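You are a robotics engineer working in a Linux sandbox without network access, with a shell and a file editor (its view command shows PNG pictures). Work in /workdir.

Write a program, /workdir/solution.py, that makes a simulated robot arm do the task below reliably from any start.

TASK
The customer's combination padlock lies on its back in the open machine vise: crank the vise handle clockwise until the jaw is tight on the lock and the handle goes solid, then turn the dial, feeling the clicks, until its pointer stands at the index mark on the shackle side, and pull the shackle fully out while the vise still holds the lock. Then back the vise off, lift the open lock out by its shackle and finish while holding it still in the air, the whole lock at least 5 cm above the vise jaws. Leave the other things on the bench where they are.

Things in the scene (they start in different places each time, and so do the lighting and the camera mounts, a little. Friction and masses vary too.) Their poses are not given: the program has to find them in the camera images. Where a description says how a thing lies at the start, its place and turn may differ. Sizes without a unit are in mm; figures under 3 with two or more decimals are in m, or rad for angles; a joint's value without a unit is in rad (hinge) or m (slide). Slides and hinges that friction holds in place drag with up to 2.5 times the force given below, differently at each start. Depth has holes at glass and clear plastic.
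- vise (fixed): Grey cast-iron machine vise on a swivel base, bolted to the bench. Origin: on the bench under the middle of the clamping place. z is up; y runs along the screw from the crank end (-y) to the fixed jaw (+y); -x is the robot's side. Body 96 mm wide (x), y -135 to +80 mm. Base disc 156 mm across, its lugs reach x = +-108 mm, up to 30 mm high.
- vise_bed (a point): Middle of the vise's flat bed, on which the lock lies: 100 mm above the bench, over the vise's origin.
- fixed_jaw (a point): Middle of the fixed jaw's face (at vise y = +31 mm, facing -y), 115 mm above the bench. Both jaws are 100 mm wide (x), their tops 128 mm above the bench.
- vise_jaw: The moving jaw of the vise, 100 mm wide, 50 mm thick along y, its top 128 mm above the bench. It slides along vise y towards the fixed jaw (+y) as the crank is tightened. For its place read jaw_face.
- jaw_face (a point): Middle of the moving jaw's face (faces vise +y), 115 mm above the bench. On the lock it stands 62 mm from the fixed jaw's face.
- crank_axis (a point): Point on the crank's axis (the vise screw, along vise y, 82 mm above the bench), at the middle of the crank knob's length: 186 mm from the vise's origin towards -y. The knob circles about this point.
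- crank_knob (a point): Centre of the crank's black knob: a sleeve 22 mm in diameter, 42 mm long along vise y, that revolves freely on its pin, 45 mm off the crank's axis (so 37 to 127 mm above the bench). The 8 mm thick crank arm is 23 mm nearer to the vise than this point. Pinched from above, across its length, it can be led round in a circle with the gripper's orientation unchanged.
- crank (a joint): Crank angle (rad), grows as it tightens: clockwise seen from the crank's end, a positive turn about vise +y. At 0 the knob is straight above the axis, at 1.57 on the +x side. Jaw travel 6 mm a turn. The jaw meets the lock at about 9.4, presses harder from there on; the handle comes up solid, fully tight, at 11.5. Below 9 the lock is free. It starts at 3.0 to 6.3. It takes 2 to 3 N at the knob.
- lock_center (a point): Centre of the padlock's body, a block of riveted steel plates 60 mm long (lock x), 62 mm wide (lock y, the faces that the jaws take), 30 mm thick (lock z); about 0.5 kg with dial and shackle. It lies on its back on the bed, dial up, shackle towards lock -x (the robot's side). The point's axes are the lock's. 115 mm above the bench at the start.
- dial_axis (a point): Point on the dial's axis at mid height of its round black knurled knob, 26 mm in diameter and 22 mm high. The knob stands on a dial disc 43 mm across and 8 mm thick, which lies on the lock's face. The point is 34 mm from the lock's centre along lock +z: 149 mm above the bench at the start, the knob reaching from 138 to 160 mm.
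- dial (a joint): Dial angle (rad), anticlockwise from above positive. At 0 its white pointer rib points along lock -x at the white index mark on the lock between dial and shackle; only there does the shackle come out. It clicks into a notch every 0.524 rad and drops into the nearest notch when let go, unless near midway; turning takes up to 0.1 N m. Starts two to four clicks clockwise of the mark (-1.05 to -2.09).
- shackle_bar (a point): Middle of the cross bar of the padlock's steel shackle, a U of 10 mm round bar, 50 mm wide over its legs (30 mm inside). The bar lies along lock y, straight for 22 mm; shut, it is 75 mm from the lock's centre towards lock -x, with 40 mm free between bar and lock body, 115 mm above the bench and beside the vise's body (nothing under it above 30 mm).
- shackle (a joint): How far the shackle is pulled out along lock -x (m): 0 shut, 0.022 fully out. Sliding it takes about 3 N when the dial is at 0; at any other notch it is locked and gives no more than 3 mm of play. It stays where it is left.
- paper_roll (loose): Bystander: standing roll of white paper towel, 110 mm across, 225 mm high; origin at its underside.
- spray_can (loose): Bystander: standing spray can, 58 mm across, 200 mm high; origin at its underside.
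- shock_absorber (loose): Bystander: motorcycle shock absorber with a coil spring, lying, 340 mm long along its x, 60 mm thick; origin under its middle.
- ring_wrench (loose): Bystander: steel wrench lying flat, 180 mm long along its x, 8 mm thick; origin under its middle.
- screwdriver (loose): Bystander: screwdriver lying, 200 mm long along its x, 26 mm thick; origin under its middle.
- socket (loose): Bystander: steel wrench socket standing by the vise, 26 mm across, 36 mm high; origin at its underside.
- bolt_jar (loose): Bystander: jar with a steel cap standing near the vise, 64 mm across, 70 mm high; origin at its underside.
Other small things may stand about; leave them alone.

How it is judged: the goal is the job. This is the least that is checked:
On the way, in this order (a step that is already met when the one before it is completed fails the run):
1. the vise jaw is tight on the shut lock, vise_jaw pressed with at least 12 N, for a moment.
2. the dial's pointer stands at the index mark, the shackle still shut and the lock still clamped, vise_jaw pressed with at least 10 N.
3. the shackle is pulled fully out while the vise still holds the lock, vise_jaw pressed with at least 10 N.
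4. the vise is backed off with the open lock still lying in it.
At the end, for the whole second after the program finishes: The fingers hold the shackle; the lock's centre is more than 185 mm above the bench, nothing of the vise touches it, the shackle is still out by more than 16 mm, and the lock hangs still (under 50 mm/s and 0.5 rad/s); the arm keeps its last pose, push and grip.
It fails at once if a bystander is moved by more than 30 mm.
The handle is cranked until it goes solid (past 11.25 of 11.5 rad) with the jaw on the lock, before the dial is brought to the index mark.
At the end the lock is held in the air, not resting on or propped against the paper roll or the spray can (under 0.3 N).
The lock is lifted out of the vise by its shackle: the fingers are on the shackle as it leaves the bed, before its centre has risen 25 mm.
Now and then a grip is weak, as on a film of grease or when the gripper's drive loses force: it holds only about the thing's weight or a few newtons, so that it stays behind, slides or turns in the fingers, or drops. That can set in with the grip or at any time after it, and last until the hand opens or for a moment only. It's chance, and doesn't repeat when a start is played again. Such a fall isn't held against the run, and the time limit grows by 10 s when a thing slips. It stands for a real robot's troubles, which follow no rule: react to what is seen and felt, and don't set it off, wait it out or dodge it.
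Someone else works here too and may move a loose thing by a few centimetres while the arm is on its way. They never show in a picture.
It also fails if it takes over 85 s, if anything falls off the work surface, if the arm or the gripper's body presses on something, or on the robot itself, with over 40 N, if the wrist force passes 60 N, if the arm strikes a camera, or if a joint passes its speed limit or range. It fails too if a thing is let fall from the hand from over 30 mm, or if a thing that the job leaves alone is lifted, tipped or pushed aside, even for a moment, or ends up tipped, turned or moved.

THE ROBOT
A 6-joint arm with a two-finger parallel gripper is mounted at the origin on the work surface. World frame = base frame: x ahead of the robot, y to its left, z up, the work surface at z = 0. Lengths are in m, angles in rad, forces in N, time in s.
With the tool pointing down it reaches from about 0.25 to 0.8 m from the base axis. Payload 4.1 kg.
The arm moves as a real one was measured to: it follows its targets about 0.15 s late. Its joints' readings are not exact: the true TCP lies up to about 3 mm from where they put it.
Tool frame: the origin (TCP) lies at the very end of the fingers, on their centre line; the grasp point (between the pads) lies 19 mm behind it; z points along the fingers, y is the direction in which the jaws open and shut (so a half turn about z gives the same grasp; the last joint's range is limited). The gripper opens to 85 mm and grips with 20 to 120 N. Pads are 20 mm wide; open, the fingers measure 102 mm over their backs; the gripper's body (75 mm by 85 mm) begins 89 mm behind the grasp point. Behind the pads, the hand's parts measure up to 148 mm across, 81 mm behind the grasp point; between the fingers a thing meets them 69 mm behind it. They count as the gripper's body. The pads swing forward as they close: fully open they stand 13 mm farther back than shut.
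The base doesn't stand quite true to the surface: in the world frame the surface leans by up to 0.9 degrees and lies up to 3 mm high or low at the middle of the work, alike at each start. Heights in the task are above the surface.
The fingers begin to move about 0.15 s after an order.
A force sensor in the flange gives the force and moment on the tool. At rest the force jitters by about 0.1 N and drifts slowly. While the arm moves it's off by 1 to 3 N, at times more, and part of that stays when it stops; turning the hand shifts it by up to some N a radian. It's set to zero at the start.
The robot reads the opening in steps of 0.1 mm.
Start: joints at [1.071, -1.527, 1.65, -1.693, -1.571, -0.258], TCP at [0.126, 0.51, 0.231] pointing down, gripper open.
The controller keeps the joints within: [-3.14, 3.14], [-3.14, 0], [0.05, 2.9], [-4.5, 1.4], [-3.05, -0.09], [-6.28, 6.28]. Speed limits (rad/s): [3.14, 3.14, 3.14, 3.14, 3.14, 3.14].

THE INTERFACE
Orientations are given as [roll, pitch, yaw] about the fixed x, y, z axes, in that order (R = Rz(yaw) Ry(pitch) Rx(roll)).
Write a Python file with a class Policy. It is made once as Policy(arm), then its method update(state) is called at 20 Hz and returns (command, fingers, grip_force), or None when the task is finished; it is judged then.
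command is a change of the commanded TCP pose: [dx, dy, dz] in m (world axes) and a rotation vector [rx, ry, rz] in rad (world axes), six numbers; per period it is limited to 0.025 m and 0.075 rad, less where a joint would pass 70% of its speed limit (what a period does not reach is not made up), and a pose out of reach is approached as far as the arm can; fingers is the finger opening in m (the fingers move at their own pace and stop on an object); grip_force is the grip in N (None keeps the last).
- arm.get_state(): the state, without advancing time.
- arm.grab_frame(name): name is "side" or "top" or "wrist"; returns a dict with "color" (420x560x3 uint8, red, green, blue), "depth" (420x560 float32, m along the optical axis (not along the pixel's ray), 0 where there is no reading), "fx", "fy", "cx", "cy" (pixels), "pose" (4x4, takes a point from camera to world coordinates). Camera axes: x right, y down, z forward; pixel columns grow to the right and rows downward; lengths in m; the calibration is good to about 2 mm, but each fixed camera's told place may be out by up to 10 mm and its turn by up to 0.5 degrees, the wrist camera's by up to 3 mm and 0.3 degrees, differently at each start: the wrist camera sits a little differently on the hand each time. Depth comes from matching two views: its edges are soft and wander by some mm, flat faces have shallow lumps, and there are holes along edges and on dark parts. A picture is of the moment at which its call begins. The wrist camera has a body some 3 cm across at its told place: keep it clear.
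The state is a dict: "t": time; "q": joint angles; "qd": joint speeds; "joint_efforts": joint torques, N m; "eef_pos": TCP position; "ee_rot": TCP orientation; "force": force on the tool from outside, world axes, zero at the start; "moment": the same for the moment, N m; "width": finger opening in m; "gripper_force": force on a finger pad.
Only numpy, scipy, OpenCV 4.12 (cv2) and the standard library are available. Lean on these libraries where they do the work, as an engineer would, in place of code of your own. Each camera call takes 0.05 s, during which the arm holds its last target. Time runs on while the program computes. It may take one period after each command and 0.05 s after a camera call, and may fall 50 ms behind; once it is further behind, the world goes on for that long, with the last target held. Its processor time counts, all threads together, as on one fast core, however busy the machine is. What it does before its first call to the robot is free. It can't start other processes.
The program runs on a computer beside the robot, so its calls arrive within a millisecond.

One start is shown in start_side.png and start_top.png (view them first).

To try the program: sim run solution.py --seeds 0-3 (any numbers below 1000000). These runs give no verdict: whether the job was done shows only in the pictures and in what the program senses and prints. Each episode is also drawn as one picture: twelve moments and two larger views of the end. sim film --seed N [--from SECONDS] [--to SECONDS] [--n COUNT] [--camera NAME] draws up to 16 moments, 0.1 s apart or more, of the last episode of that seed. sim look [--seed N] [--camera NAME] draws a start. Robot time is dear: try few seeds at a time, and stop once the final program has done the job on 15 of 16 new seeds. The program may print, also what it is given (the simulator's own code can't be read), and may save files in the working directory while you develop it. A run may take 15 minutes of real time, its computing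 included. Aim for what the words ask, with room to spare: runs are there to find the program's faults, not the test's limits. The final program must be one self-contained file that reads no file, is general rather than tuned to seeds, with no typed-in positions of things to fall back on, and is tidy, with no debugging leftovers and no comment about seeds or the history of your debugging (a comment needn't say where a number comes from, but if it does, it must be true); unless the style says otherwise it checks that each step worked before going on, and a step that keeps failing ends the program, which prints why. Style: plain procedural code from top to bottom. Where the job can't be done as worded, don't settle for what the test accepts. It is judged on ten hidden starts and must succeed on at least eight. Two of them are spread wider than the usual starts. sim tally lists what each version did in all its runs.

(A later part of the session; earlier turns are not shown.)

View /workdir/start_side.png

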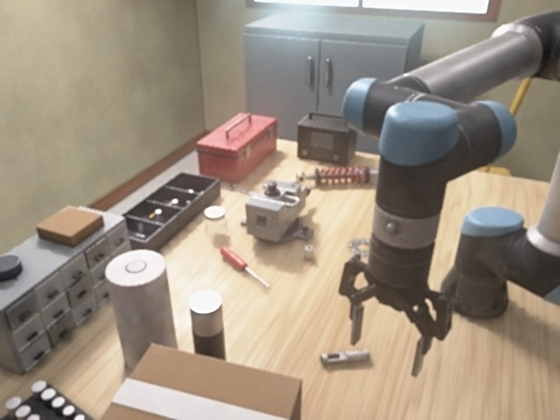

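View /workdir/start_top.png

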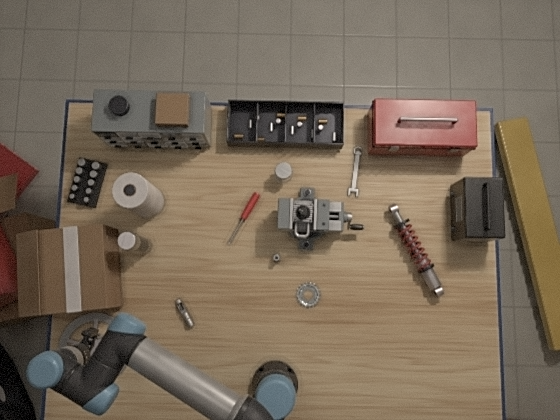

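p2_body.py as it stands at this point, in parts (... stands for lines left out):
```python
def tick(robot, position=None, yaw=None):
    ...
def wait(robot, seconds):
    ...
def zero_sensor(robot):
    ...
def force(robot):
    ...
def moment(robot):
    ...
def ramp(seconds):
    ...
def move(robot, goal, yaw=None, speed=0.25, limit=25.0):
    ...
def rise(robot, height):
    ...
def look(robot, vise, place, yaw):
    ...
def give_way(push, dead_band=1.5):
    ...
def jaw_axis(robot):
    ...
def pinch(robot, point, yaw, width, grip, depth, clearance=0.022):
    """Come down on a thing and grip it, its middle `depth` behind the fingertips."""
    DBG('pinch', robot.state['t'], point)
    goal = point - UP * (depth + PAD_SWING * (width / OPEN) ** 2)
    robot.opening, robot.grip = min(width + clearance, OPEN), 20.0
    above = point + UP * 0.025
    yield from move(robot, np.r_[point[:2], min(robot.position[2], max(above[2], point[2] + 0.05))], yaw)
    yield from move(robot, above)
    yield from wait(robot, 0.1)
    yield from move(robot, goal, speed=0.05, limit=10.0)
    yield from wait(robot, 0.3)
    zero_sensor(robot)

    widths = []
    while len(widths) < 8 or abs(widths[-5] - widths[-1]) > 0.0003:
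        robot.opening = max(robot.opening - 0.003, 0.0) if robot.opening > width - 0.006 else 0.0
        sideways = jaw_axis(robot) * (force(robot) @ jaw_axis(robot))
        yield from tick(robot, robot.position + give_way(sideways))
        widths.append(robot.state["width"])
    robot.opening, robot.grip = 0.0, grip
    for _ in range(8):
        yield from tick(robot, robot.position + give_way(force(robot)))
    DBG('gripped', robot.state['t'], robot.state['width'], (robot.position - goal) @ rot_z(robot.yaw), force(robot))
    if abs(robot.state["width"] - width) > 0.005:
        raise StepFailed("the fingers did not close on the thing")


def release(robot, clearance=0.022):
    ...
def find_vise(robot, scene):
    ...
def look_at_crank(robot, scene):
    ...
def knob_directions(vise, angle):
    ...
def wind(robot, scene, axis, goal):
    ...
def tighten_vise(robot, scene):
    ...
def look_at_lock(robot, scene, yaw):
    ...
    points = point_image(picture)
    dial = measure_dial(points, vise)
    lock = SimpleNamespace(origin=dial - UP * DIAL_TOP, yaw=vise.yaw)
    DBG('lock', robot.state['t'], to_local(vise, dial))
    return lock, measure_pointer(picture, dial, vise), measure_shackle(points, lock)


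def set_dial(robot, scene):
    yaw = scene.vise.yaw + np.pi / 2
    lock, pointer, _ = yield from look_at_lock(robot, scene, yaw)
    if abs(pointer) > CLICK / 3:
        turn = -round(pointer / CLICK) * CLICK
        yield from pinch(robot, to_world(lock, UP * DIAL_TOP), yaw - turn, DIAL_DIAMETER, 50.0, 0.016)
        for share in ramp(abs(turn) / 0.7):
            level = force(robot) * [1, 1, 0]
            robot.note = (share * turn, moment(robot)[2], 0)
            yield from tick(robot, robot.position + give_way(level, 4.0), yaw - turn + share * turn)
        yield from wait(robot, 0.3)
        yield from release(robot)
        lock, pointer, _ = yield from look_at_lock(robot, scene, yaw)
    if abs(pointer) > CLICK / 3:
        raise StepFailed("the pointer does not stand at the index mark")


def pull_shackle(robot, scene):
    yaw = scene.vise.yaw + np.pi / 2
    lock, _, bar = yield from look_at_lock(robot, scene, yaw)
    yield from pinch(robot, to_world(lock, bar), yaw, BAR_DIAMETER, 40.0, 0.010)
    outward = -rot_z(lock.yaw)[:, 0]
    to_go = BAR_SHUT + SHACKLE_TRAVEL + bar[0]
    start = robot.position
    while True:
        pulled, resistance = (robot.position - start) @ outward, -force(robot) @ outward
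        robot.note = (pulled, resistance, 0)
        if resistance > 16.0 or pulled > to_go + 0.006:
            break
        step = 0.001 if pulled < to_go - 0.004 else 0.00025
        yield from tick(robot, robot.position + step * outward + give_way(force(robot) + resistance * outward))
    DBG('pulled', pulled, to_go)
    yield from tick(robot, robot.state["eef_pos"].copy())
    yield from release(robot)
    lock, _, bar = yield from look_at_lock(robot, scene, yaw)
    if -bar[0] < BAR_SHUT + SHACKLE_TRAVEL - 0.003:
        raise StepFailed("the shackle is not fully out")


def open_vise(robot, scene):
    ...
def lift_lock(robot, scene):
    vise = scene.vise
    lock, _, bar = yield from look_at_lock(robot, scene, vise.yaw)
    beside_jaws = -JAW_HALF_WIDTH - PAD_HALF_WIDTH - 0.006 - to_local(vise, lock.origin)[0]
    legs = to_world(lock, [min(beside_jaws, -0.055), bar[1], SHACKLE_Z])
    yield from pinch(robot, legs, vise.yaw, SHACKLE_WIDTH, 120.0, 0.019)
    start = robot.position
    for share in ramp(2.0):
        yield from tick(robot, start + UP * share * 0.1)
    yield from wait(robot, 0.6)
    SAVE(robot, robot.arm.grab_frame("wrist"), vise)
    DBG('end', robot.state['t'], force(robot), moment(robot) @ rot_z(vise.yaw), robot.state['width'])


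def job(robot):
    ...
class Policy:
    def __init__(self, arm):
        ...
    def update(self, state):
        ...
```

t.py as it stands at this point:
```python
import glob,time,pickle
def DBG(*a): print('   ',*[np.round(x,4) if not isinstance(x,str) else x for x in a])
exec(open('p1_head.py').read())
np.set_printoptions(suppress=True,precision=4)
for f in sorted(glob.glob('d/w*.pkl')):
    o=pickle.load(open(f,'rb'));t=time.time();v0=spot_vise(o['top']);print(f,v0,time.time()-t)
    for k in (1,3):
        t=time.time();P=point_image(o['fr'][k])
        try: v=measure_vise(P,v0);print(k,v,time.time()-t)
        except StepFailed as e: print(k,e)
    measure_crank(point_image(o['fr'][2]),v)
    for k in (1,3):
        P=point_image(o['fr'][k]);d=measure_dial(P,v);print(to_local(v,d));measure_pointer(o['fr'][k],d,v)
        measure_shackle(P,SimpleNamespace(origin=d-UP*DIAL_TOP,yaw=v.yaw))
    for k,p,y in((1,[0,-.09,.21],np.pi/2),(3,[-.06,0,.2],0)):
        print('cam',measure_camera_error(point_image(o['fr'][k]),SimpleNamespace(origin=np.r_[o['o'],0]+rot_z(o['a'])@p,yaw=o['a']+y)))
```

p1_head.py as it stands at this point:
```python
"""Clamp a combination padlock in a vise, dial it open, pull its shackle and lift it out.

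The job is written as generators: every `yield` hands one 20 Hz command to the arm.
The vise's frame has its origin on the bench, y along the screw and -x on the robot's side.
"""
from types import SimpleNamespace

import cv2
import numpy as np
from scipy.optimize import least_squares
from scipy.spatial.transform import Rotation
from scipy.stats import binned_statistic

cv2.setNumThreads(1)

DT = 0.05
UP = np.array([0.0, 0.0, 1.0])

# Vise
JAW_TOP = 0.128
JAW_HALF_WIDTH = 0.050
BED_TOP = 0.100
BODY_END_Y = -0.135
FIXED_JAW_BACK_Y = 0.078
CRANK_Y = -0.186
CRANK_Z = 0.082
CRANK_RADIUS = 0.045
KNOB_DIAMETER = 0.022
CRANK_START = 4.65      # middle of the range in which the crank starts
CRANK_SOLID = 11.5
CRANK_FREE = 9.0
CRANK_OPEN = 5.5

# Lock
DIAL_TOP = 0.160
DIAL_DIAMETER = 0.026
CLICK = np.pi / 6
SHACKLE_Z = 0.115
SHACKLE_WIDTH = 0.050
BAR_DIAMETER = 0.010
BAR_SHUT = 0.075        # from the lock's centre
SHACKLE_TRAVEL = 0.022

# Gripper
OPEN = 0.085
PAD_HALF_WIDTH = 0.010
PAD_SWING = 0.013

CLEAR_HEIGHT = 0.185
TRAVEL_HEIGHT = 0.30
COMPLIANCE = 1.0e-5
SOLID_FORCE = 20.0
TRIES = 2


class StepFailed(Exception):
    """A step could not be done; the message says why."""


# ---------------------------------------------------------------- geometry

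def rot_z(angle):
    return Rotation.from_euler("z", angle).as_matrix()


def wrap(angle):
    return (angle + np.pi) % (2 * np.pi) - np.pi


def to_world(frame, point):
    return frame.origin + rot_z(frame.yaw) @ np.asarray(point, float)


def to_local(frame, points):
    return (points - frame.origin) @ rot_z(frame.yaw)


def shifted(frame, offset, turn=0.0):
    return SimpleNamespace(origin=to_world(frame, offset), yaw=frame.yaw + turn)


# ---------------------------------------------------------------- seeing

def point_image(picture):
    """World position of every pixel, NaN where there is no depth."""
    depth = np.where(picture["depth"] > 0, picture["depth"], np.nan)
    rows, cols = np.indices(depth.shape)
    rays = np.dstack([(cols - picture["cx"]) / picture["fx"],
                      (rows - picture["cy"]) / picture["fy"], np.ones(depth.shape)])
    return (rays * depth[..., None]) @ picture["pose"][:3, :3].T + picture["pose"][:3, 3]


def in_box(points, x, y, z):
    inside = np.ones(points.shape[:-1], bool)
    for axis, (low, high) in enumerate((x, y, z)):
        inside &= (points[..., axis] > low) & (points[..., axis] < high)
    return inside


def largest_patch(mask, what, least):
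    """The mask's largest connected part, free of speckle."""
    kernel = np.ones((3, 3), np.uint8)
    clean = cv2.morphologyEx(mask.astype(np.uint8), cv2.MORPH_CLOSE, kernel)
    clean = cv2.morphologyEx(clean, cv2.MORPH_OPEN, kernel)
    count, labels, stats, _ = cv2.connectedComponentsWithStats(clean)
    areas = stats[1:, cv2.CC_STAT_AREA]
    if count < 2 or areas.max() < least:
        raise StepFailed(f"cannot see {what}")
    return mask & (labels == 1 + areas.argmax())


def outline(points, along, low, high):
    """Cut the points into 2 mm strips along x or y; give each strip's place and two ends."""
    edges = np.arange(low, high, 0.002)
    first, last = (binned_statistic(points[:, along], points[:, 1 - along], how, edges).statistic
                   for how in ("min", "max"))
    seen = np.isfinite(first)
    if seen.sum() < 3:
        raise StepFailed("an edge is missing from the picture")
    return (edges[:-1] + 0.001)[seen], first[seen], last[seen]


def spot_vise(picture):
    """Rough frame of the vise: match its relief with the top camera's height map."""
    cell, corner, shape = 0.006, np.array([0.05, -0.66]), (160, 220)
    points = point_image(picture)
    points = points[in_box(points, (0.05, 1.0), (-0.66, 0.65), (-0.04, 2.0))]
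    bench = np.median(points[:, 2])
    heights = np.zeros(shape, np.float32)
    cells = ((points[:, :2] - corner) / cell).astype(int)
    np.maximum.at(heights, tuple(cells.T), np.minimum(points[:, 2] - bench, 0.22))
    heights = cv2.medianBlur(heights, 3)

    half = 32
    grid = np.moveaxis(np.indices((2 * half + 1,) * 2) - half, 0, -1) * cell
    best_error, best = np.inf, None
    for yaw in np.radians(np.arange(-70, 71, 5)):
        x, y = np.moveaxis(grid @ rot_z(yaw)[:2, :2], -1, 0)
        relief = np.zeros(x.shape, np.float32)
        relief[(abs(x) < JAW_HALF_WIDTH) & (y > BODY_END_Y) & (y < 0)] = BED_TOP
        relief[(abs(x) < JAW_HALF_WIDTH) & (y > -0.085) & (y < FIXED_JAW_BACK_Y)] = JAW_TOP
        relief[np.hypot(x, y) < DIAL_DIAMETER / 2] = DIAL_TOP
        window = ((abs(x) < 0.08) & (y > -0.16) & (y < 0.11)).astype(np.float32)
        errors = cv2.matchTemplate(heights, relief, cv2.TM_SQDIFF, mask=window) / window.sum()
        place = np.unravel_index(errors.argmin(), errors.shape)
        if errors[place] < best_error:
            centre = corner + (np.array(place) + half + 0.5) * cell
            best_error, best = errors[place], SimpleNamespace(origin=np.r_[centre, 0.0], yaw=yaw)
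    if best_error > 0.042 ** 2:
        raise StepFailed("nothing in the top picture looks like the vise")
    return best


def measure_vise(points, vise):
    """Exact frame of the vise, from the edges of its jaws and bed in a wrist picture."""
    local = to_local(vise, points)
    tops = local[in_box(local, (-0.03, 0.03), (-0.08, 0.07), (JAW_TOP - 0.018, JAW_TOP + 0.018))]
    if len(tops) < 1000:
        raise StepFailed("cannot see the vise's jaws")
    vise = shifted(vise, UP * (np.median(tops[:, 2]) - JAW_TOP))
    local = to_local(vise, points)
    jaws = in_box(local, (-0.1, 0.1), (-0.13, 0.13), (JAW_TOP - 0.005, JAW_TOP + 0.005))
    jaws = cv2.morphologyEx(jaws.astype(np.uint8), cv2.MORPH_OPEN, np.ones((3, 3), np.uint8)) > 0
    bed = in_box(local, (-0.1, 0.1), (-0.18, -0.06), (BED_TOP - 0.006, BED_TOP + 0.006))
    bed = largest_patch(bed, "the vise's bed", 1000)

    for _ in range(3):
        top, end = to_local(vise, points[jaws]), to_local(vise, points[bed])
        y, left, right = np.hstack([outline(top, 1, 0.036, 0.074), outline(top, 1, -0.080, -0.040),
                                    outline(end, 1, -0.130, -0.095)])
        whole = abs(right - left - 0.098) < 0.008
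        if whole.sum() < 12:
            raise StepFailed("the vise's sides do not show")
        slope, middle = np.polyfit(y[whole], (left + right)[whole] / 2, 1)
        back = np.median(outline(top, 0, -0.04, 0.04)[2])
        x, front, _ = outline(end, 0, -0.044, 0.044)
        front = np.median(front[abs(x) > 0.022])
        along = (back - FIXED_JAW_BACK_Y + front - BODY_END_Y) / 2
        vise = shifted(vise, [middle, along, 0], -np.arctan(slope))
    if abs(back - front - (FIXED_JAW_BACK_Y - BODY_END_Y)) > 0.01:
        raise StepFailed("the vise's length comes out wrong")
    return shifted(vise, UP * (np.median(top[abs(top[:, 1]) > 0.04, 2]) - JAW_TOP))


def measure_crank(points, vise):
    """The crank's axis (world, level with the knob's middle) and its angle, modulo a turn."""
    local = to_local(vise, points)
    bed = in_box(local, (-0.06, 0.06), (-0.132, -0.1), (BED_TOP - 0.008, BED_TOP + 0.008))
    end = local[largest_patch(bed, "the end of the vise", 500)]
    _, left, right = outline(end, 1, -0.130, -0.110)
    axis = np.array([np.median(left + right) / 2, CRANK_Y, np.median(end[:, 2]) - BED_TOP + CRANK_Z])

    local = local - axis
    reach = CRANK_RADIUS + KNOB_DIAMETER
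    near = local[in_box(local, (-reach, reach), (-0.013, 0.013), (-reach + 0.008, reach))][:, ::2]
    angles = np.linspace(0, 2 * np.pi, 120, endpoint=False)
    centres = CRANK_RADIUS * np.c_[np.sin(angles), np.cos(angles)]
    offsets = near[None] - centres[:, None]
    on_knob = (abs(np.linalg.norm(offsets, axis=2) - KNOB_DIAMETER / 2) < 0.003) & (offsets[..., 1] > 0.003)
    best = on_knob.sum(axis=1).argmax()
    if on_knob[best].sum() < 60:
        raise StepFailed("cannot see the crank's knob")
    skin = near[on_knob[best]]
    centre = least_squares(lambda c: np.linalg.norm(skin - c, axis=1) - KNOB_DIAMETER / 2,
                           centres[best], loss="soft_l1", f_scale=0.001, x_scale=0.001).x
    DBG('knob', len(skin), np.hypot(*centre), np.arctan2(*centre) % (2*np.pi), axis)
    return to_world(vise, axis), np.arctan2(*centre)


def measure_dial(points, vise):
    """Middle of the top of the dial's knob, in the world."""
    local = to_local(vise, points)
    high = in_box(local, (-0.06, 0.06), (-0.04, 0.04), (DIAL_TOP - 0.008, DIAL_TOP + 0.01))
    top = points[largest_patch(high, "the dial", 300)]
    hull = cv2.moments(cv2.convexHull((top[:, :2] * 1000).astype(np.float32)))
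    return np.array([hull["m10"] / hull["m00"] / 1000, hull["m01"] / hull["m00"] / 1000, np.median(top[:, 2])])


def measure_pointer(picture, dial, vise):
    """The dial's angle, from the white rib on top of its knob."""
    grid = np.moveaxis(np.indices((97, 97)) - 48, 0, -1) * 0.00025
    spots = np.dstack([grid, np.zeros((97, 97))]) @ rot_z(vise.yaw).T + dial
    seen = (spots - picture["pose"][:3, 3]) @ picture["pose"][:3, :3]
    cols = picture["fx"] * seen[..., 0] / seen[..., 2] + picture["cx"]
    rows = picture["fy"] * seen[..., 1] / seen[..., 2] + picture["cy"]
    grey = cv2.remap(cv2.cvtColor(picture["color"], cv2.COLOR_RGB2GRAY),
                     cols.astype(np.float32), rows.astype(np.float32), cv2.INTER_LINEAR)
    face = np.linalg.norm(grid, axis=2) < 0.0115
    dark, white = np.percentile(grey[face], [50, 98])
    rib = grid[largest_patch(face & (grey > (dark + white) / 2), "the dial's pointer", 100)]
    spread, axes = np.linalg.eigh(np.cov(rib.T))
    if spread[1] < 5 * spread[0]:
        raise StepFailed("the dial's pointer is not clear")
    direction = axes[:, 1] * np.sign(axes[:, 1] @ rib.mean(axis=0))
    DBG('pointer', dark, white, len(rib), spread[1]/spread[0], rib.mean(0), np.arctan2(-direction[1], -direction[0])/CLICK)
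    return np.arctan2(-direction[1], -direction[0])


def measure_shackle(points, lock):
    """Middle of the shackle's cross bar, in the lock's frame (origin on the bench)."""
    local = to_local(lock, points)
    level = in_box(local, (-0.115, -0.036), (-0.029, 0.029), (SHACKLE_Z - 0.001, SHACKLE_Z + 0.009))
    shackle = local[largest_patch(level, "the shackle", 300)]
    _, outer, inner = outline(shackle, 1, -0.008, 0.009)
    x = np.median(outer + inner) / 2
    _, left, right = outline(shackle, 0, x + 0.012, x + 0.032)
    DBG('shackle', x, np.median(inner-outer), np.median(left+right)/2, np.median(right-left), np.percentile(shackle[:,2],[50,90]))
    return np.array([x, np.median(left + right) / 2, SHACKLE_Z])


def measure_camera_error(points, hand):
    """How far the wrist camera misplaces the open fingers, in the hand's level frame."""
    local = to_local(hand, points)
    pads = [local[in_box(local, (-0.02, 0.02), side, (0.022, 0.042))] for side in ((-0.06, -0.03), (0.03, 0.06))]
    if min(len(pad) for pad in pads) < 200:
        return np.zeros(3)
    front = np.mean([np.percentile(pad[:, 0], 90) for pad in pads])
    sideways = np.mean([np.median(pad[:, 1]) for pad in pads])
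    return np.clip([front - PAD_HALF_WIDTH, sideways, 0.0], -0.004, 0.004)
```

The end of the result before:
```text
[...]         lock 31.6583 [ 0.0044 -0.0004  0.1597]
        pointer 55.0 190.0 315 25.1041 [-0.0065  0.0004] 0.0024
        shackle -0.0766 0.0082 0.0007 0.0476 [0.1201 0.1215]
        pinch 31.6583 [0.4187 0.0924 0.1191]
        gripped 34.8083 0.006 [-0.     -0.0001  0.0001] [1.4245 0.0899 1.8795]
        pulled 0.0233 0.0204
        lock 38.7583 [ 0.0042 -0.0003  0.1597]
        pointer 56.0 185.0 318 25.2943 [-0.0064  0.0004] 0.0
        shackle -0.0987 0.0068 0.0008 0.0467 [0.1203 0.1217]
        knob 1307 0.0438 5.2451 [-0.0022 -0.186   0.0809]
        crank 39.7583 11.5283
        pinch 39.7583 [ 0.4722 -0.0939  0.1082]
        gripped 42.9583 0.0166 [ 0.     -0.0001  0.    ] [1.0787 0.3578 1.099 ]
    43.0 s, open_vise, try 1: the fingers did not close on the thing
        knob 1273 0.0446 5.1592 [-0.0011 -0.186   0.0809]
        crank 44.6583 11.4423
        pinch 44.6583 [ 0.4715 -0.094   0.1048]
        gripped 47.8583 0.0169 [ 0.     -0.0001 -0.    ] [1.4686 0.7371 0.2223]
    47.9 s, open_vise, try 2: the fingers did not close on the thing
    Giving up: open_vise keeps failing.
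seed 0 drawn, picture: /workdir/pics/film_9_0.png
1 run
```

```bash
cd /workdir; cat > plot.py <<'E'
import sys,pickle,numpy as np,cv2,types
L,S=pickle.load(open('d/r%s.pkl'%sys.argv[1],'rb'))
t0,t1=map(float,sys.argv[2:4]);L=L[(L[:,0]>=t0)&(L[:,0]<=t1)];t=L[:,0]
pan=[('F',L[:,8:11]),('M',L[:,11:14]),('width/open mm',1000*L[:,[14,19]]),('gf',L[:,15:16]),('note0',L[:,16:17]),('note12',L[:,17:19]),('cmd-act mm',1000*(L[:,1:4]-L[:,5:8])),('z',L[:,7:8])]
W,H=1500,170;im=np.full((H*len(pan),W,3),255,np.uint8)
for i,(n,Y) in enumerate(pan):
    lo,hi=Y.min(),Y.max()+1e-9;f=lambda y:(i*H+H-8-(y-lo)/(hi-lo)*(H-16))
    for s in np.arange(np.ceil(t0),t1):
        x=int((s-t0)/(t1-t0)*W);cv2.line(im,(x,i*H),(x,i*H+H),(225,)*3);cv2.putText(im,'%d'%s,(x,i*H+H-2),0,.35,(0,0,0))
    if lo<0<hi:cv2.line(im,(0,int(f(0))),(W,int(f(0))),(180,)*3)
    for k in range(Y.shape[1]):cv2.polylines(im,[np.c_[(t-t0)/(t1-t0)*W,f(Y[:,k])].astype(np.int32)],False,[(0,0,255),(0,160,0),(255,0,0)][k],1,cv2.LINE_AA)
    cv2.putText(im,'%s [%.3f, %.3f]'%(n,lo,hi),(5,i*H+14),0,.5,(0,0,0));cv2.line(im,(0,i*H),(W,i*H),(0,0,0))
cv2.imwrite(sys.argv[4] if len(sys.argv)>4 else 'd/a.png',im)
E
python3 plot.py 5986 11 22 d/a.png;python3 plot.py 5986 26 38 d/b.png
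```

View /workdir/d/a.png

View /workdir/d/b.png

View /workdir/pics/film_9_0.png

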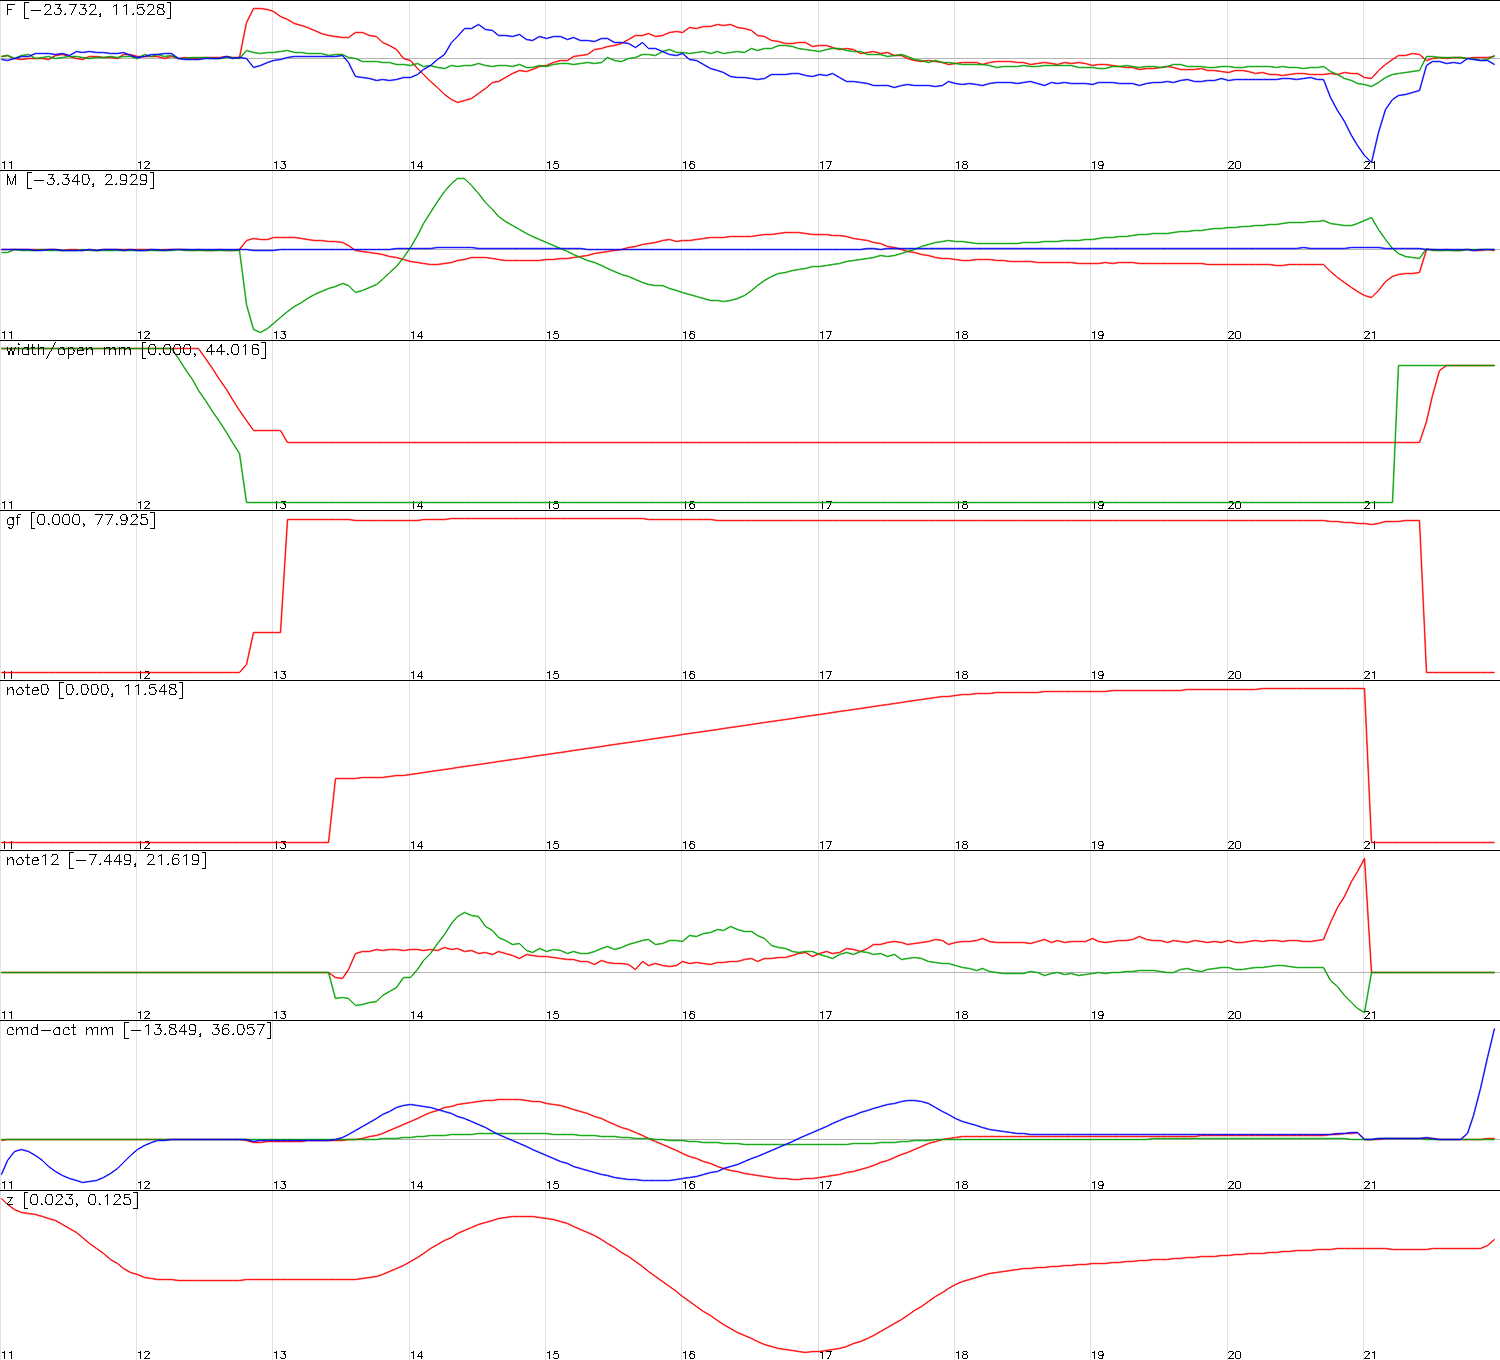

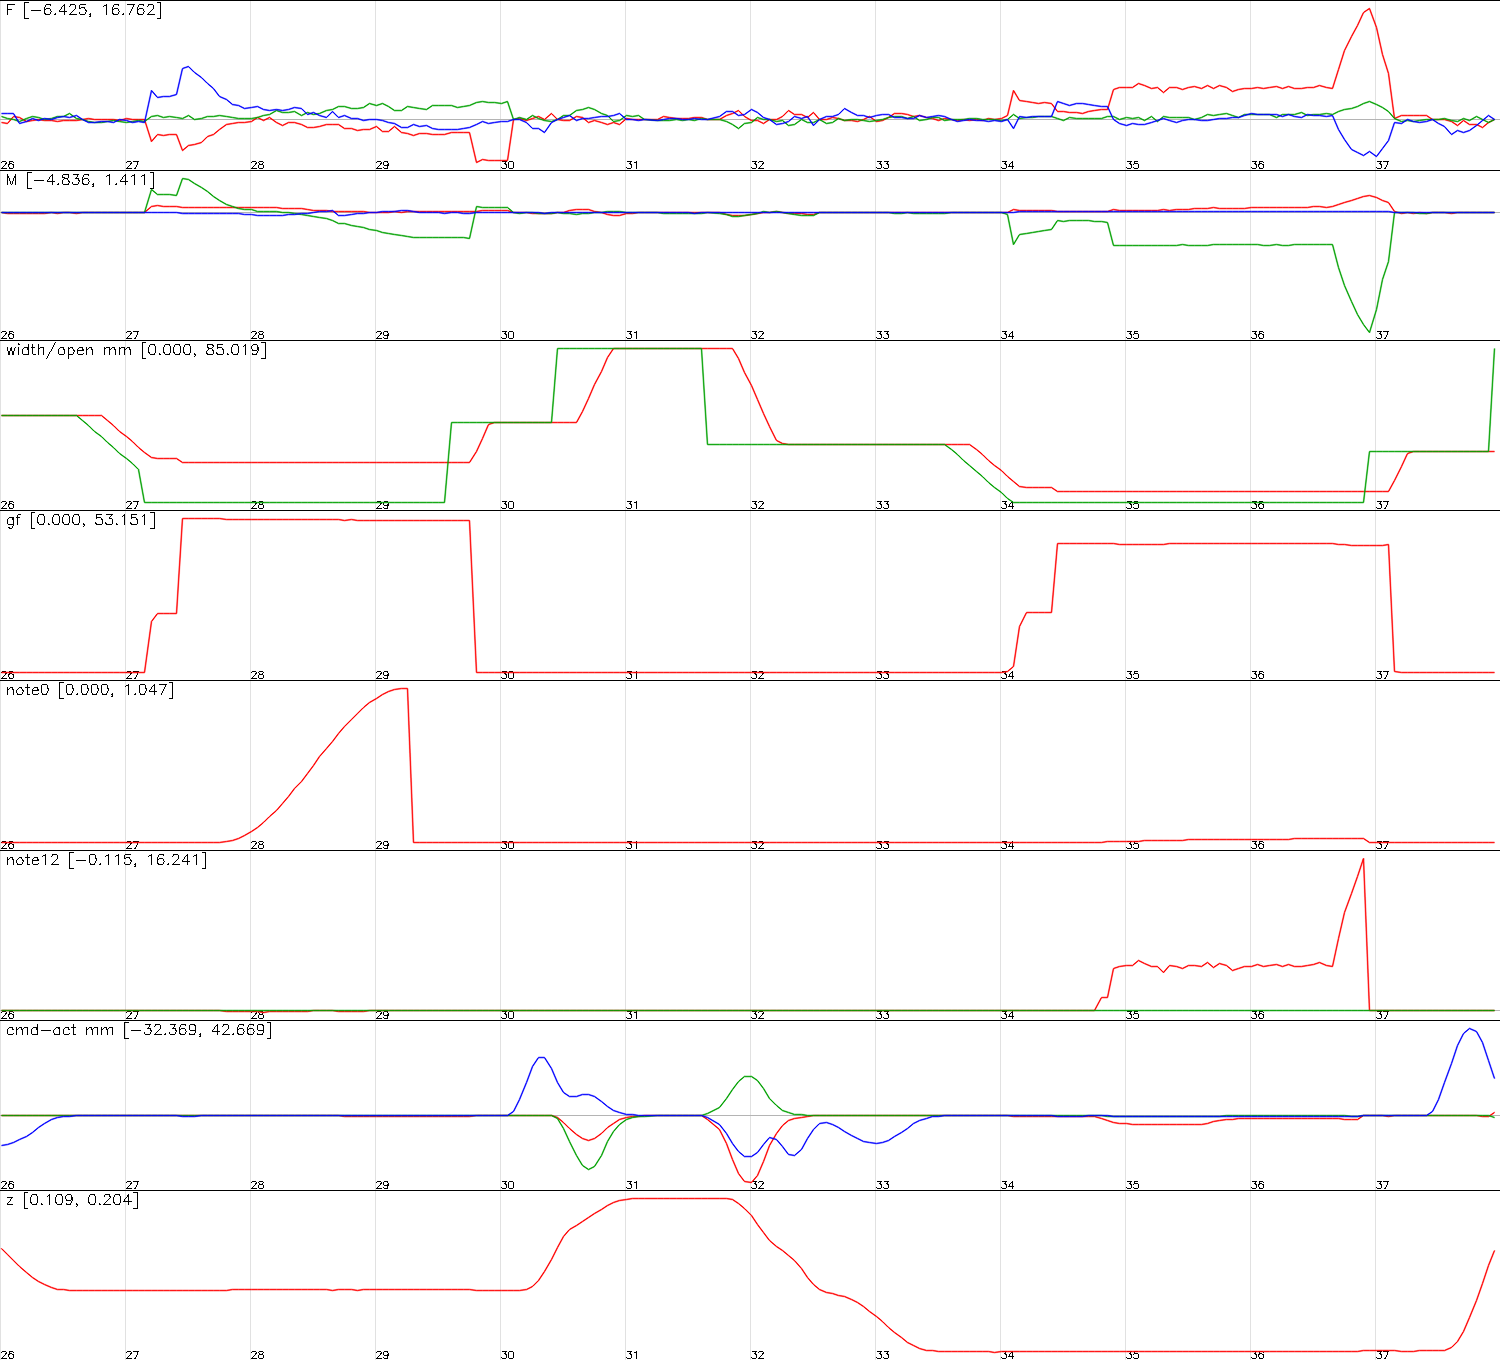

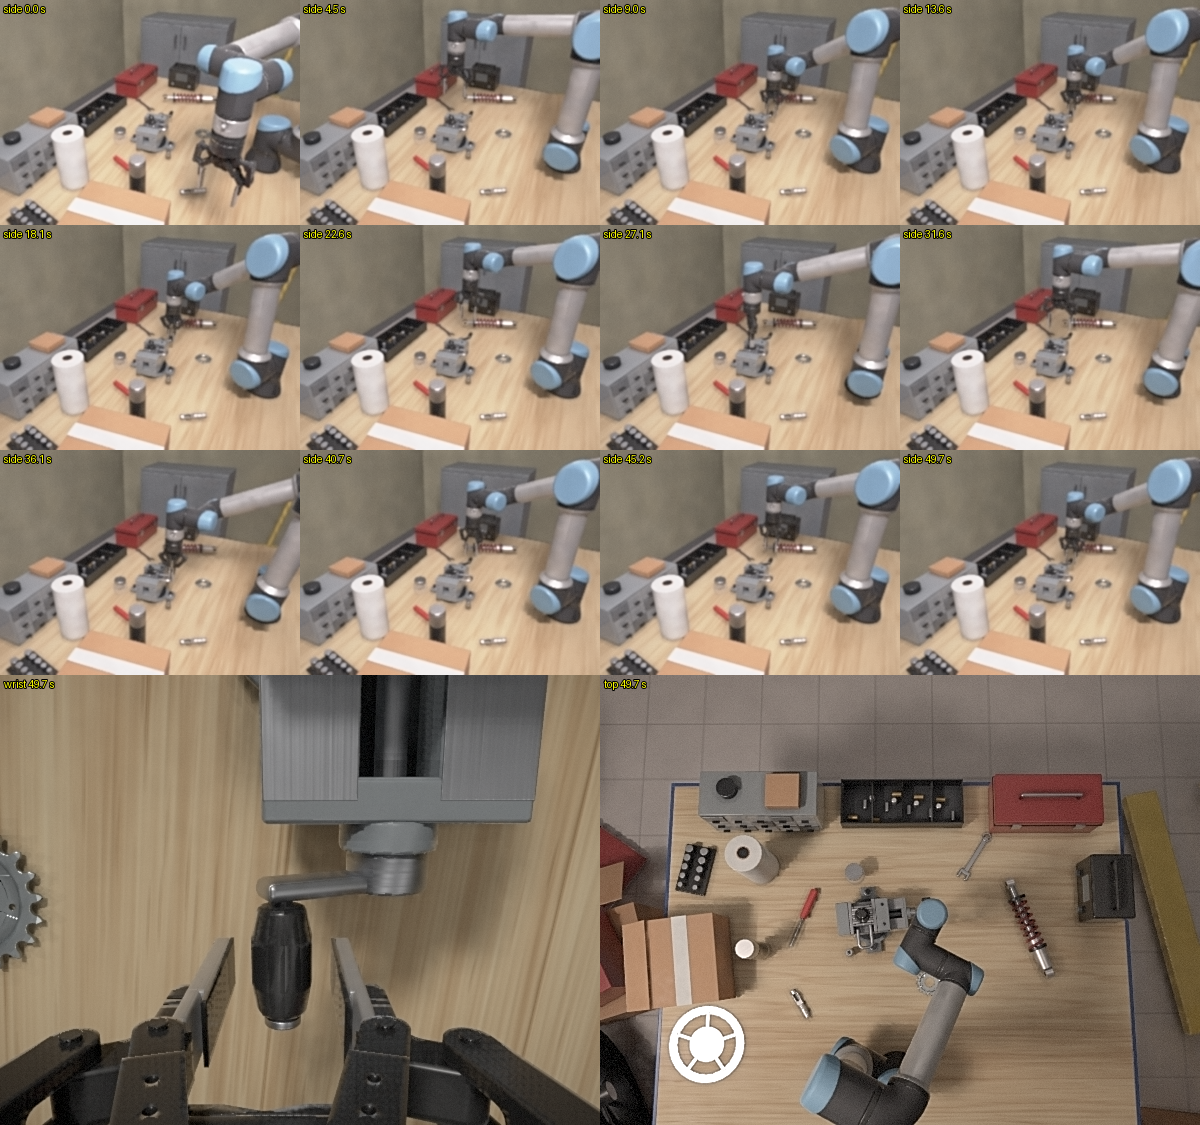

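```bash
cd /workdir; python3 -c "
import pickle,numpy as np,cv2
np.set_printoptions(suppress=True,precision=3,linewidth=200)
L,S=pickle.load(open('d/r5986.pkl','rb'))
m=(L[:,0]>27.6)&(L[:,0]<30);print(np.c_[L[m][:,[0,16]],L[m,20]-L[m,20][0],L[m][:,8:14]])
cv2.imwrite('d/a.png',np.hstack([S[k][1]['color'][...,::-1] for k in (1,5,8)]))
"
```

View /workdir/d/a.png

```text
[[27.608  0.     0.    -3.43   0.194  6.256  0.222  1.036 -0.016]
 [27.658  0.    -0.    -2.545  0.422  5.34   0.214  0.843 -0.013]
 [27.708  0.    -0.    -2.27   0.395  4.638  0.218  0.654 -0.021]
 [27.758  0.    -0.    -1.518  0.548  3.445  0.223  0.485 -0.014]
 [27.808  0.003 -0.    -0.848  0.423  2.991  0.225  0.346 -0.023]
 [27.858  0.011  0.    -0.683  0.23   2.286  0.222  0.247 -0.026]
 [27.908  0.026  0.001 -0.412  0.112  2.045  0.218  0.178 -0.037]
 [27.958  0.045  0.003 -0.529  0.178  1.662  0.22   0.152 -0.05 ]
 [28.008  0.07   0.01  -0.369  0.168  1.79   0.216  0.125 -0.059]
 [28.058  0.1    0.02   0.288  0.334  1.985  0.208  0.069 -0.109]
 [28.108  0.134  0.035 -0.15   0.54   1.486  0.203  0.058 -0.115]
 [28.158  0.173  0.056  0.203  0.7    1.295  0.196  0.039 -0.112]
 [28.208  0.216  0.081 -0.456  1.315  1.505  0.199  0.035 -0.1  ]
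 [28.258  0.262  0.111 -0.957  1.044  1.301  0.193  0.017 -0.1  ]
 [28.308  0.311  0.146 -0.521  0.961  1.449  0.173 -0.004 -0.076]
 [28.358  0.362  0.184 -0.524  1.218  1.793  0.16  -0.026 -0.065]
 [28.408  0.415  0.227 -0.839  0.605  1.631  0.156 -0.058 -0.036]
 [28.458  0.469  0.272 -1.253  0.966  0.799  0.129 -0.09  -0.016]
 [28.508  0.524  0.321 -1.186  0.664  1.1    0.111 -0.133  0.011]
 [28.558  0.578  0.371 -1.06   0.938  0.569  0.1   -0.189  0.037]
 [28.608  0.632  0.423 -0.735  1.324  0.223  0.082 -0.243  0.057]
 [28.658  0.685  0.477 -0.791  1.415  1.189  0.07  -0.305  0.073]
 [28.708  0.737  0.531 -0.741  1.951  0.248  0.038 -0.442 -0.106]
 [28.758  0.785  0.584 -1.334  1.888  0.53   0.057 -0.452 -0.095]
 [28.808  0.831  0.637 -1.347  1.667  0.181  0.054 -0.506 -0.066]
 [28.858  0.874  0.689 -1.624  1.656  0.188  0.033 -0.546 -0.049]
 [28.908  0.913  0.739 -1.568  1.847 -0.138  0.04  -0.608 -0.03 ]
 [28.958  0.947  0.787 -1.579  2.395 -0.057  0.028 -0.663  0.003]
 [29.008  0.977  0.832 -1.126  2.083 -0.056  0.021 -0.724  0.02 ]
 [29.058  1.002  0.873 -1.77   2.321 -0.225  0.027 -0.789  0.047]
 [29.108  1.022  0.91  -1.821  1.865 -0.447  0.015 -0.835  0.058]
 [29.158  1.036  0.944 -1.085  1.29  -0.58   0.035 -0.877  0.066]
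 [29.208  1.044  0.973 -1.988  1.297 -1.171  0.031 -0.927  0.079]
 [29.258  1.047  0.996 -2.184  1.946 -1.197  0.038 -0.965  0.086]
 [29.308  0.     1.015 -2.376  1.814 -0.831  0.039 -0.997  0.065]
 [29.358  0.     1.028 -2.074  1.651 -1.025  0.04  -0.994  0.028]
 [29.408  0.     1.036 -2.182  1.542 -0.926  0.05  -1.009  0.014]
 [29.458  0.     1.041 -2.269  2.15  -1.405  0.052 -1.019 -0.003]
 [29.508  0.     1.044 -2.306  2.111 -1.459  0.051 -1.019 -0.007]
 [29.558  0.     1.045 -2.307  2.029 -1.535  0.053 -1.014 -0.013]
 [29.608  0.     1.046 -1.999  2.053 -1.6    0.049 -1.016 -0.001]
 [29.658  0.     1.047 -2.056  1.761 -1.601  0.059 -1.022  0.001]
 [29.708  0.     1.047 -2.051  1.959 -1.378  0.055 -1.02  -0.016]
 [29.758  0.     1.047 -2.058  2.121 -1.288  0.052 -1.024 -0.012]
 [29.808  0.     1.047 -6.425  2.591 -0.705  0.047  0.241  0.024]
 [29.858  0.     1.047 -6.014  2.624 -0.343  0.094  0.222  0.017]
 [29.908  0.     1.047 -6.166  2.602 -0.663  0.093  0.219  0.027]
 [29.958  0.     1.047 -6.128  2.539 -0.511  0.092  0.216  0.031]]
```

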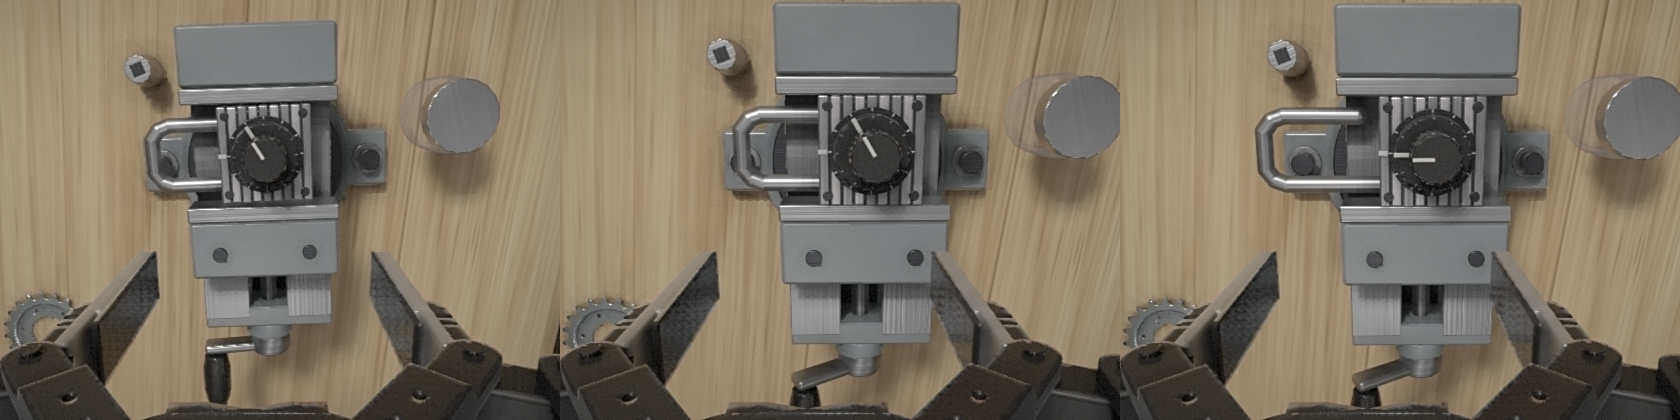

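```bash
cd /workdir; python3 - <<'E'
s=open('p2_body.py').read()
s=s.replace('''    robot.opening, robot.grip = 0.0, grip
    for _ in range(8):''','''    robot.opening = 0.0
    if abs(widths[-1] - width) > 0.005:
        raise StepFailed("the fingers did not close on the thing")
    robot.grip = grip
    for _ in range(8):''')
s=s.replace('''    if abs(robot.state["width"] - width) > 0.005:
        raise StepFailed("the fingers did not close on the thing")
''','')
s=s.replace("DBG('gripped', robot.state['t'], ","DBG('gripped', robot.state['t'], widths[-1], ")
a=s.index("def set_dial");b=s.index("def pull_shackle")
s=s[:a]+'''def turn_dial(robot, turn):
    """Turn the gripped dial and count the clicks: at each the torque swings from resisting to helping."""
    start, sense = robot.yaw, np.sign(turn)
    clicks, climbing, extreme = 0, True, 0.0
    for share in np.r_[ramp(abs(turn) / 0.7), np.ones(6)]:
        tilt_x, tilt_y, twist = moment(robot)
        resistance = -sense * twist
        extreme = max(extreme, resistance) if climbing else min(extreme, resistance)
        if abs(resistance - extreme) > CLICK_TORQUE:
            clicks += climbing
            climbing, extreme = not climbing, resistance
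        # Turning the hand shifts the force reading, so the side load is taken from the moment.
        side_load = np.array([-tilt_y, tilt_x, 0.0]) / SENSOR_TO_TIP
        robot.note = (clicks, twist, 0)
        yield from tick(robot, robot.position + give_way(side_load), start + share * turn)
    return clicks


def set_dial(robot, scene):
    yaw = scene.vise.yaw + np.pi / 2
    lock, pointer, _ = yield from look_at_lock(robot, scene, yaw)
    clicks = -round(pointer / CLICK)
    if abs(pointer) > CLICK / 3:
        turn = clicks * CLICK if clicks else -pointer
        yield from pinch(robot, to_world(lock, UP * DIAL_TOP), yaw - turn, DIAL_DIAMETER, 50.0, 0.016)
        felt = yield from turn_dial(robot, turn)
        DBG('clicks', felt, clicks)
        if felt < abs(clicks):
            raise StepFailed(f"felt {felt} of {abs(clicks)} clicks")
        yield from release(robot)
        lock, pointer, _ = yield from look_at_lock(robot, scene, yaw)
    if abs(pointer) > CLICK / 3:
        raise StepFailed("the pointer does not stand at the index mark")


'''+s[b:]
s=s.replace("min(beside_jaws, -0.055)","min(beside_jaws, -0.058)")
open('p2_body.py','w').write(s)
s=open('p1_head.py').read()
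s=s.replace("COMPLIANCE = 1.0e-5","COMPLIANCE = 2.0e-5\nCLICK_TORQUE = 0.05\nSENSOR_TO_TIP = 0.28").replace("TRIES = 2","TRIES = 3").replace("CRANK_OPEN = 5.5","CRANK_OPEN = 4.5")
open('p1_head.py','w').write(s)
E
cat p1_head.py p2_body.py dbg.py > dev.py; sim run dev.py --seeds 1-4 | grep -v -E "pinch|knob|pointer"
```

```text
seed 1: ran (58.91 s, 0.46 s of it while the program computed)
  peaks (forces smoothed over 0.04 s; joint_speed as a share of its limit): {'wrist_N': 20.98, 'joint_speed': 0.49}
  printed:
        cam [-0.0012  0.0022  0.    ]
        vise [0.5876 0.0527 0.0039] 0.4502
        vise [0.5876 0.0531 0.0038] 0.449
    log id 9751
        crank 5.8083 4.7992
        gripped 9.0583 0.0206 0.017 [ 0.     -0.0008  0.    ] [1.2227 1.3909 0.5917]
        solid True 16.7083 11.548
        crank 18.6083 11.5169
        lock 19.6083 [-0.0049 -0.0007  0.1595]
        shackle -0.0752 0.0071 0.0007 0.0459 [0.1201 0.1213]
        gripped 24.6083 0.0242 0.0217 [-0.0002  0.0006  0.0005] [1.0931 1.7224 1.2842]
        clicks 4 4
        lock 29.4083 [-0.0049 -0.0005  0.1595]
        shackle -0.0759 0.0071 0.0003 0.0457 [0.12   0.1213]
        lock 29.9083 [-0.005  -0.0005  0.1595]
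        shackle -0.0755 0.007 0.0003 0.0469 [0.12   0.1213]
        gripped 33.1083 0.008 0.006 [ 0.     -0.0002  0.0002] [0.961  0.4927 1.7503]
        pulled 0.0277 0.0215
        lock 37.8083 [-0.0092 -0.0003  0.1595]
        shackle -0.0965 0.0077 -0.0005 0.047 [0.1202 0.1215]
        crank 38.8083 11.5066
        gripped 42.0083 0.0206 0.0169 [ 0.     -0.0001  0.    ] [-0.1992  0.7563  1.1313]
        crank 49.6083 4.504
        lock 51.7083 [-0.0089  0.0005  0.1595]
        shackle -0.0965 0.0072 -0.0003 0.0455 [0.12   0.1212]
        gripped 54.9583 0.0486 0.0431 [0.    0.    0.001] [2.4257 0.4334 3.9492]
        end 57.5583 [ 0.2599  0.1434 -7.0389] [0.0072 0.2969 0.0088] 0.0431
    Done after 57.6 s: the open lock is held above the vise.
seed 2: ran (59.5 s, 0.45 s of it while the program computed)
  peaks (forces smoothed over 0.04 s; joint_speed as a share of its limit): {'wrist_N': 20.73, 'joint_speed': 0.52}
  printed:
        cam [-0.0023 -0.0001  0.    ]
        vise [0.5629 0.0096 0.0017] 0.0806
        vise [0.5631 0.0098 0.0017] 0.0799
    log id 1270
        crank 5.9 3.3755
        gripped 9.25 0.0206 0.0173 [ 0.0001 -0.      0.0002] [1.3364 0.2962 1.3174]
        solid True 17.9 11.5586
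        crank 19.8 11.5099
        lock 20.8 [-0.0091 -0.0005  0.16  ]
        shackle -0.0757 0.007 0.0002 0.0466 [0.1197 0.1211]
        gripped 25.8 0.0242 0.0219 [-0.0002  0.0001  0.0004] [1.0555 1.086  1.0518]
        clicks 4 4
        lock 30.6 [-0.0093 -0.0007  0.16  ]
        shackle -0.0759 0.0072 0.0001 0.0461 [0.1198 0.1211]
        lock 31.1 [-0.0092 -0.0005  0.16  ]
        shackle -0.0753 0.0067 0.0003 0.0463 [0.1198 0.1211]
        gripped 34.3 0.0081 0.0062 [-0.      0.0001  0.0002] [-0.0544 -0.422   0.4756]
        pulled 0.0248 0.0217
        lock 38.4 [-0.0094 -0.0007  0.1601]
        shackle -0.0974 0.0083 0.0004 0.0464 [0.12   0.1212]
        crank 39.4 11.5077
        gripped 42.6 0.0206 0.0172 [0. 0. 0.] [-0.5858  0.1899  1.0212]
        crank 50.2 4.5107
        lock 52.3 [-0.0095 -0.0004  0.16  ]
        shackle -0.0974 0.0073 -0.0 0.0447 [0.12   0.1212]
        gripped 55.55 0.0486 0.0434 [-0.0001  0.0001  0.0011] [ 2.0756 -0.1395  3.5797]
        end 58.15 [-0.2481  0.1275 -7.7126] [ 0.0427  0.3247 -0.0067] 0.0434
    Done after 58.1 s: the open lock is held above the vise.
seed 3: ran (57.93 s, 0.53 s of it while the program computed)
  peaks (forces smoothed over 0.04 s; joint_speed as a share of its limit): {'wrist_N': 22.08, 'joint_speed': 0.56}
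  printed:
        cam [0.0001 0.0001 0.    ]
        vise [0.5067 0.0297 0.0047] -0.2296
        vise [0.5068 0.03   0.0046] -0.2333
    log id 1372
        crank 5.6833 5.4225
        gripped 8.8333 0.0206 0.0169 [0.     0.0001 0.0001] [-0.7772 -0.2341  0.5513]
        solid True 16.1333 11.5643
        crank 17.9833 11.5305
        lock 19.1333 [-0.0075  0.0004  0.1598]
        shackle -0.0754 0.0075 0.0002 0.0462 [0.1203 0.1216]
        gripped 24.1833 0.0241 0.0217 [-0.0002  0.0005  0.0005] [1.6877 1.1832 0.7231]
        clicks 4 4
        lock 28.9833 [-0.0076  0.0004  0.1598]
        shackle -0.0754 0.0073 -0.0 0.0465 [0.1203 0.1215]
        lock 29.4833 [-0.0075  0.0004  0.1598]
        shackle -0.0755 0.0079 -0.0 0.0463 [0.1202 0.1215]
        gripped 32.6833 0.0081 0.006 [-0.     -0.0001  0.0002] [ 1.0963 -0.5107  1.6597]
        pulled 0.0243 0.0215
        lock 36.6833 [-0.0077  0.0003  0.1598]
        shackle -0.0969 0.0081 0.0005 0.0471 [0.1206 0.122 ]
        crank 37.6833 11.5282
        gripped 40.8833 0.0206 0.0168 [-0.     -0.0001  0.    ] [-0.5873  0.5104  1.2292]
        crank 48.4833 4.5185
        lock 50.7333 [-0.0074  0.0017  0.16  ]
        shackle -0.0965 0.0077 -0.0006 0.0465 [0.1203 0.1215]
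        gripped 53.9833 0.0486 0.043 [-0.0001 -0.      0.0011] [ 1.9248 -0.1217  4.0717]
        end 56.5833 [ 0.1651  0.2724 -7.5279] [0.0176 0.3224 0.0034] 0.043
    Done after 56.6 s: the open lock is held above the vise.
seed 4: ran (56.26 s, 0.36 s of it while the program computed)
  peaks (forces smoothed over 0.04 s; joint_speed as a share of its limit): {'wrist_N': 22.23, 'joint_speed': 0.56}
  printed:
        cam [0.0009 0.0003 0.    ]
        vise [0.5782 0.0418 0.0003] -0.5582
        vise [0.5779 0.0425 0.0002] -0.5562
    log id 5509
        crank 5.6083 5.8956
        gripped 8.6583 0.0207 0.0176 [-0.0001  0.0002  0.0005] [ 1.2624 -0.8958 -0.5245]
        solid True 15.6583 11.5622
        crank 17.5083 11.5313
        lock 18.5083 [0.0004 0.0003 0.1598]
        shackle -0.0756 0.0081 0.0006 0.0468 [0.1201 0.1214]
        gripped 22.9083 0.0244 0.022 [-0.0001  0.0006  0.0004] [1.2381 1.6293 1.8538]
        clicks 3 3
        lock 27.0083 [0.0005 0.0001 0.1599]
        shackle -0.075 0.0075 -0.0 0.0468 [0.1201 0.1213]
        lock 27.5083 [0.0008 0.0003 0.1599]
        shackle -0.0758 0.0078 -0.0001 0.0475 [0.1201 0.1214]
        gripped 30.6083 0.0085 0.0064 [-0.0001  0.      0.0002] [-0.3182 -0.2081  1.0828]
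        pulled 0.027 0.0212
        lock 35.1583 [-0.0019  0.0004  0.1599]
        shackle -0.0979 0.0075 -0.0011 0.047 [0.1202 0.1215]
        crank 36.1583 11.5317
        gripped 39.3583 0.0207 0.0174 [-0.      0.0001  0.0001] [-0.5392  0.2344  0.3771]
        crank 46.9583 4.5263
        lock 49.0583 [-0.0024  0.0017  0.1601]
        shackle -0.0972 0.0065 -0.0003 0.0456 [0.1202 0.1215]
        gripped 52.3083 0.0486 0.0436 [-0.0001 -0.      0.0009] [ 1.835  -0.618   3.8234]
        end 54.9083 [-0.5325  0.0452 -6.9567] [-0.0042  0.3212  0.0121] 0.0436
    Done after 54.9 s: the open lock is held above the vise.
seed 1 drawn, picture: /workdir/pics/film_13_1.png
seed 2 drawn, picture: /workdir/pics/film_13_2.png
seed 3 drawn, picture: /workdir/pics/film_13_3.png
seed 4 drawn, picture: /workdir/pics/film_13_4.png
4 run
```

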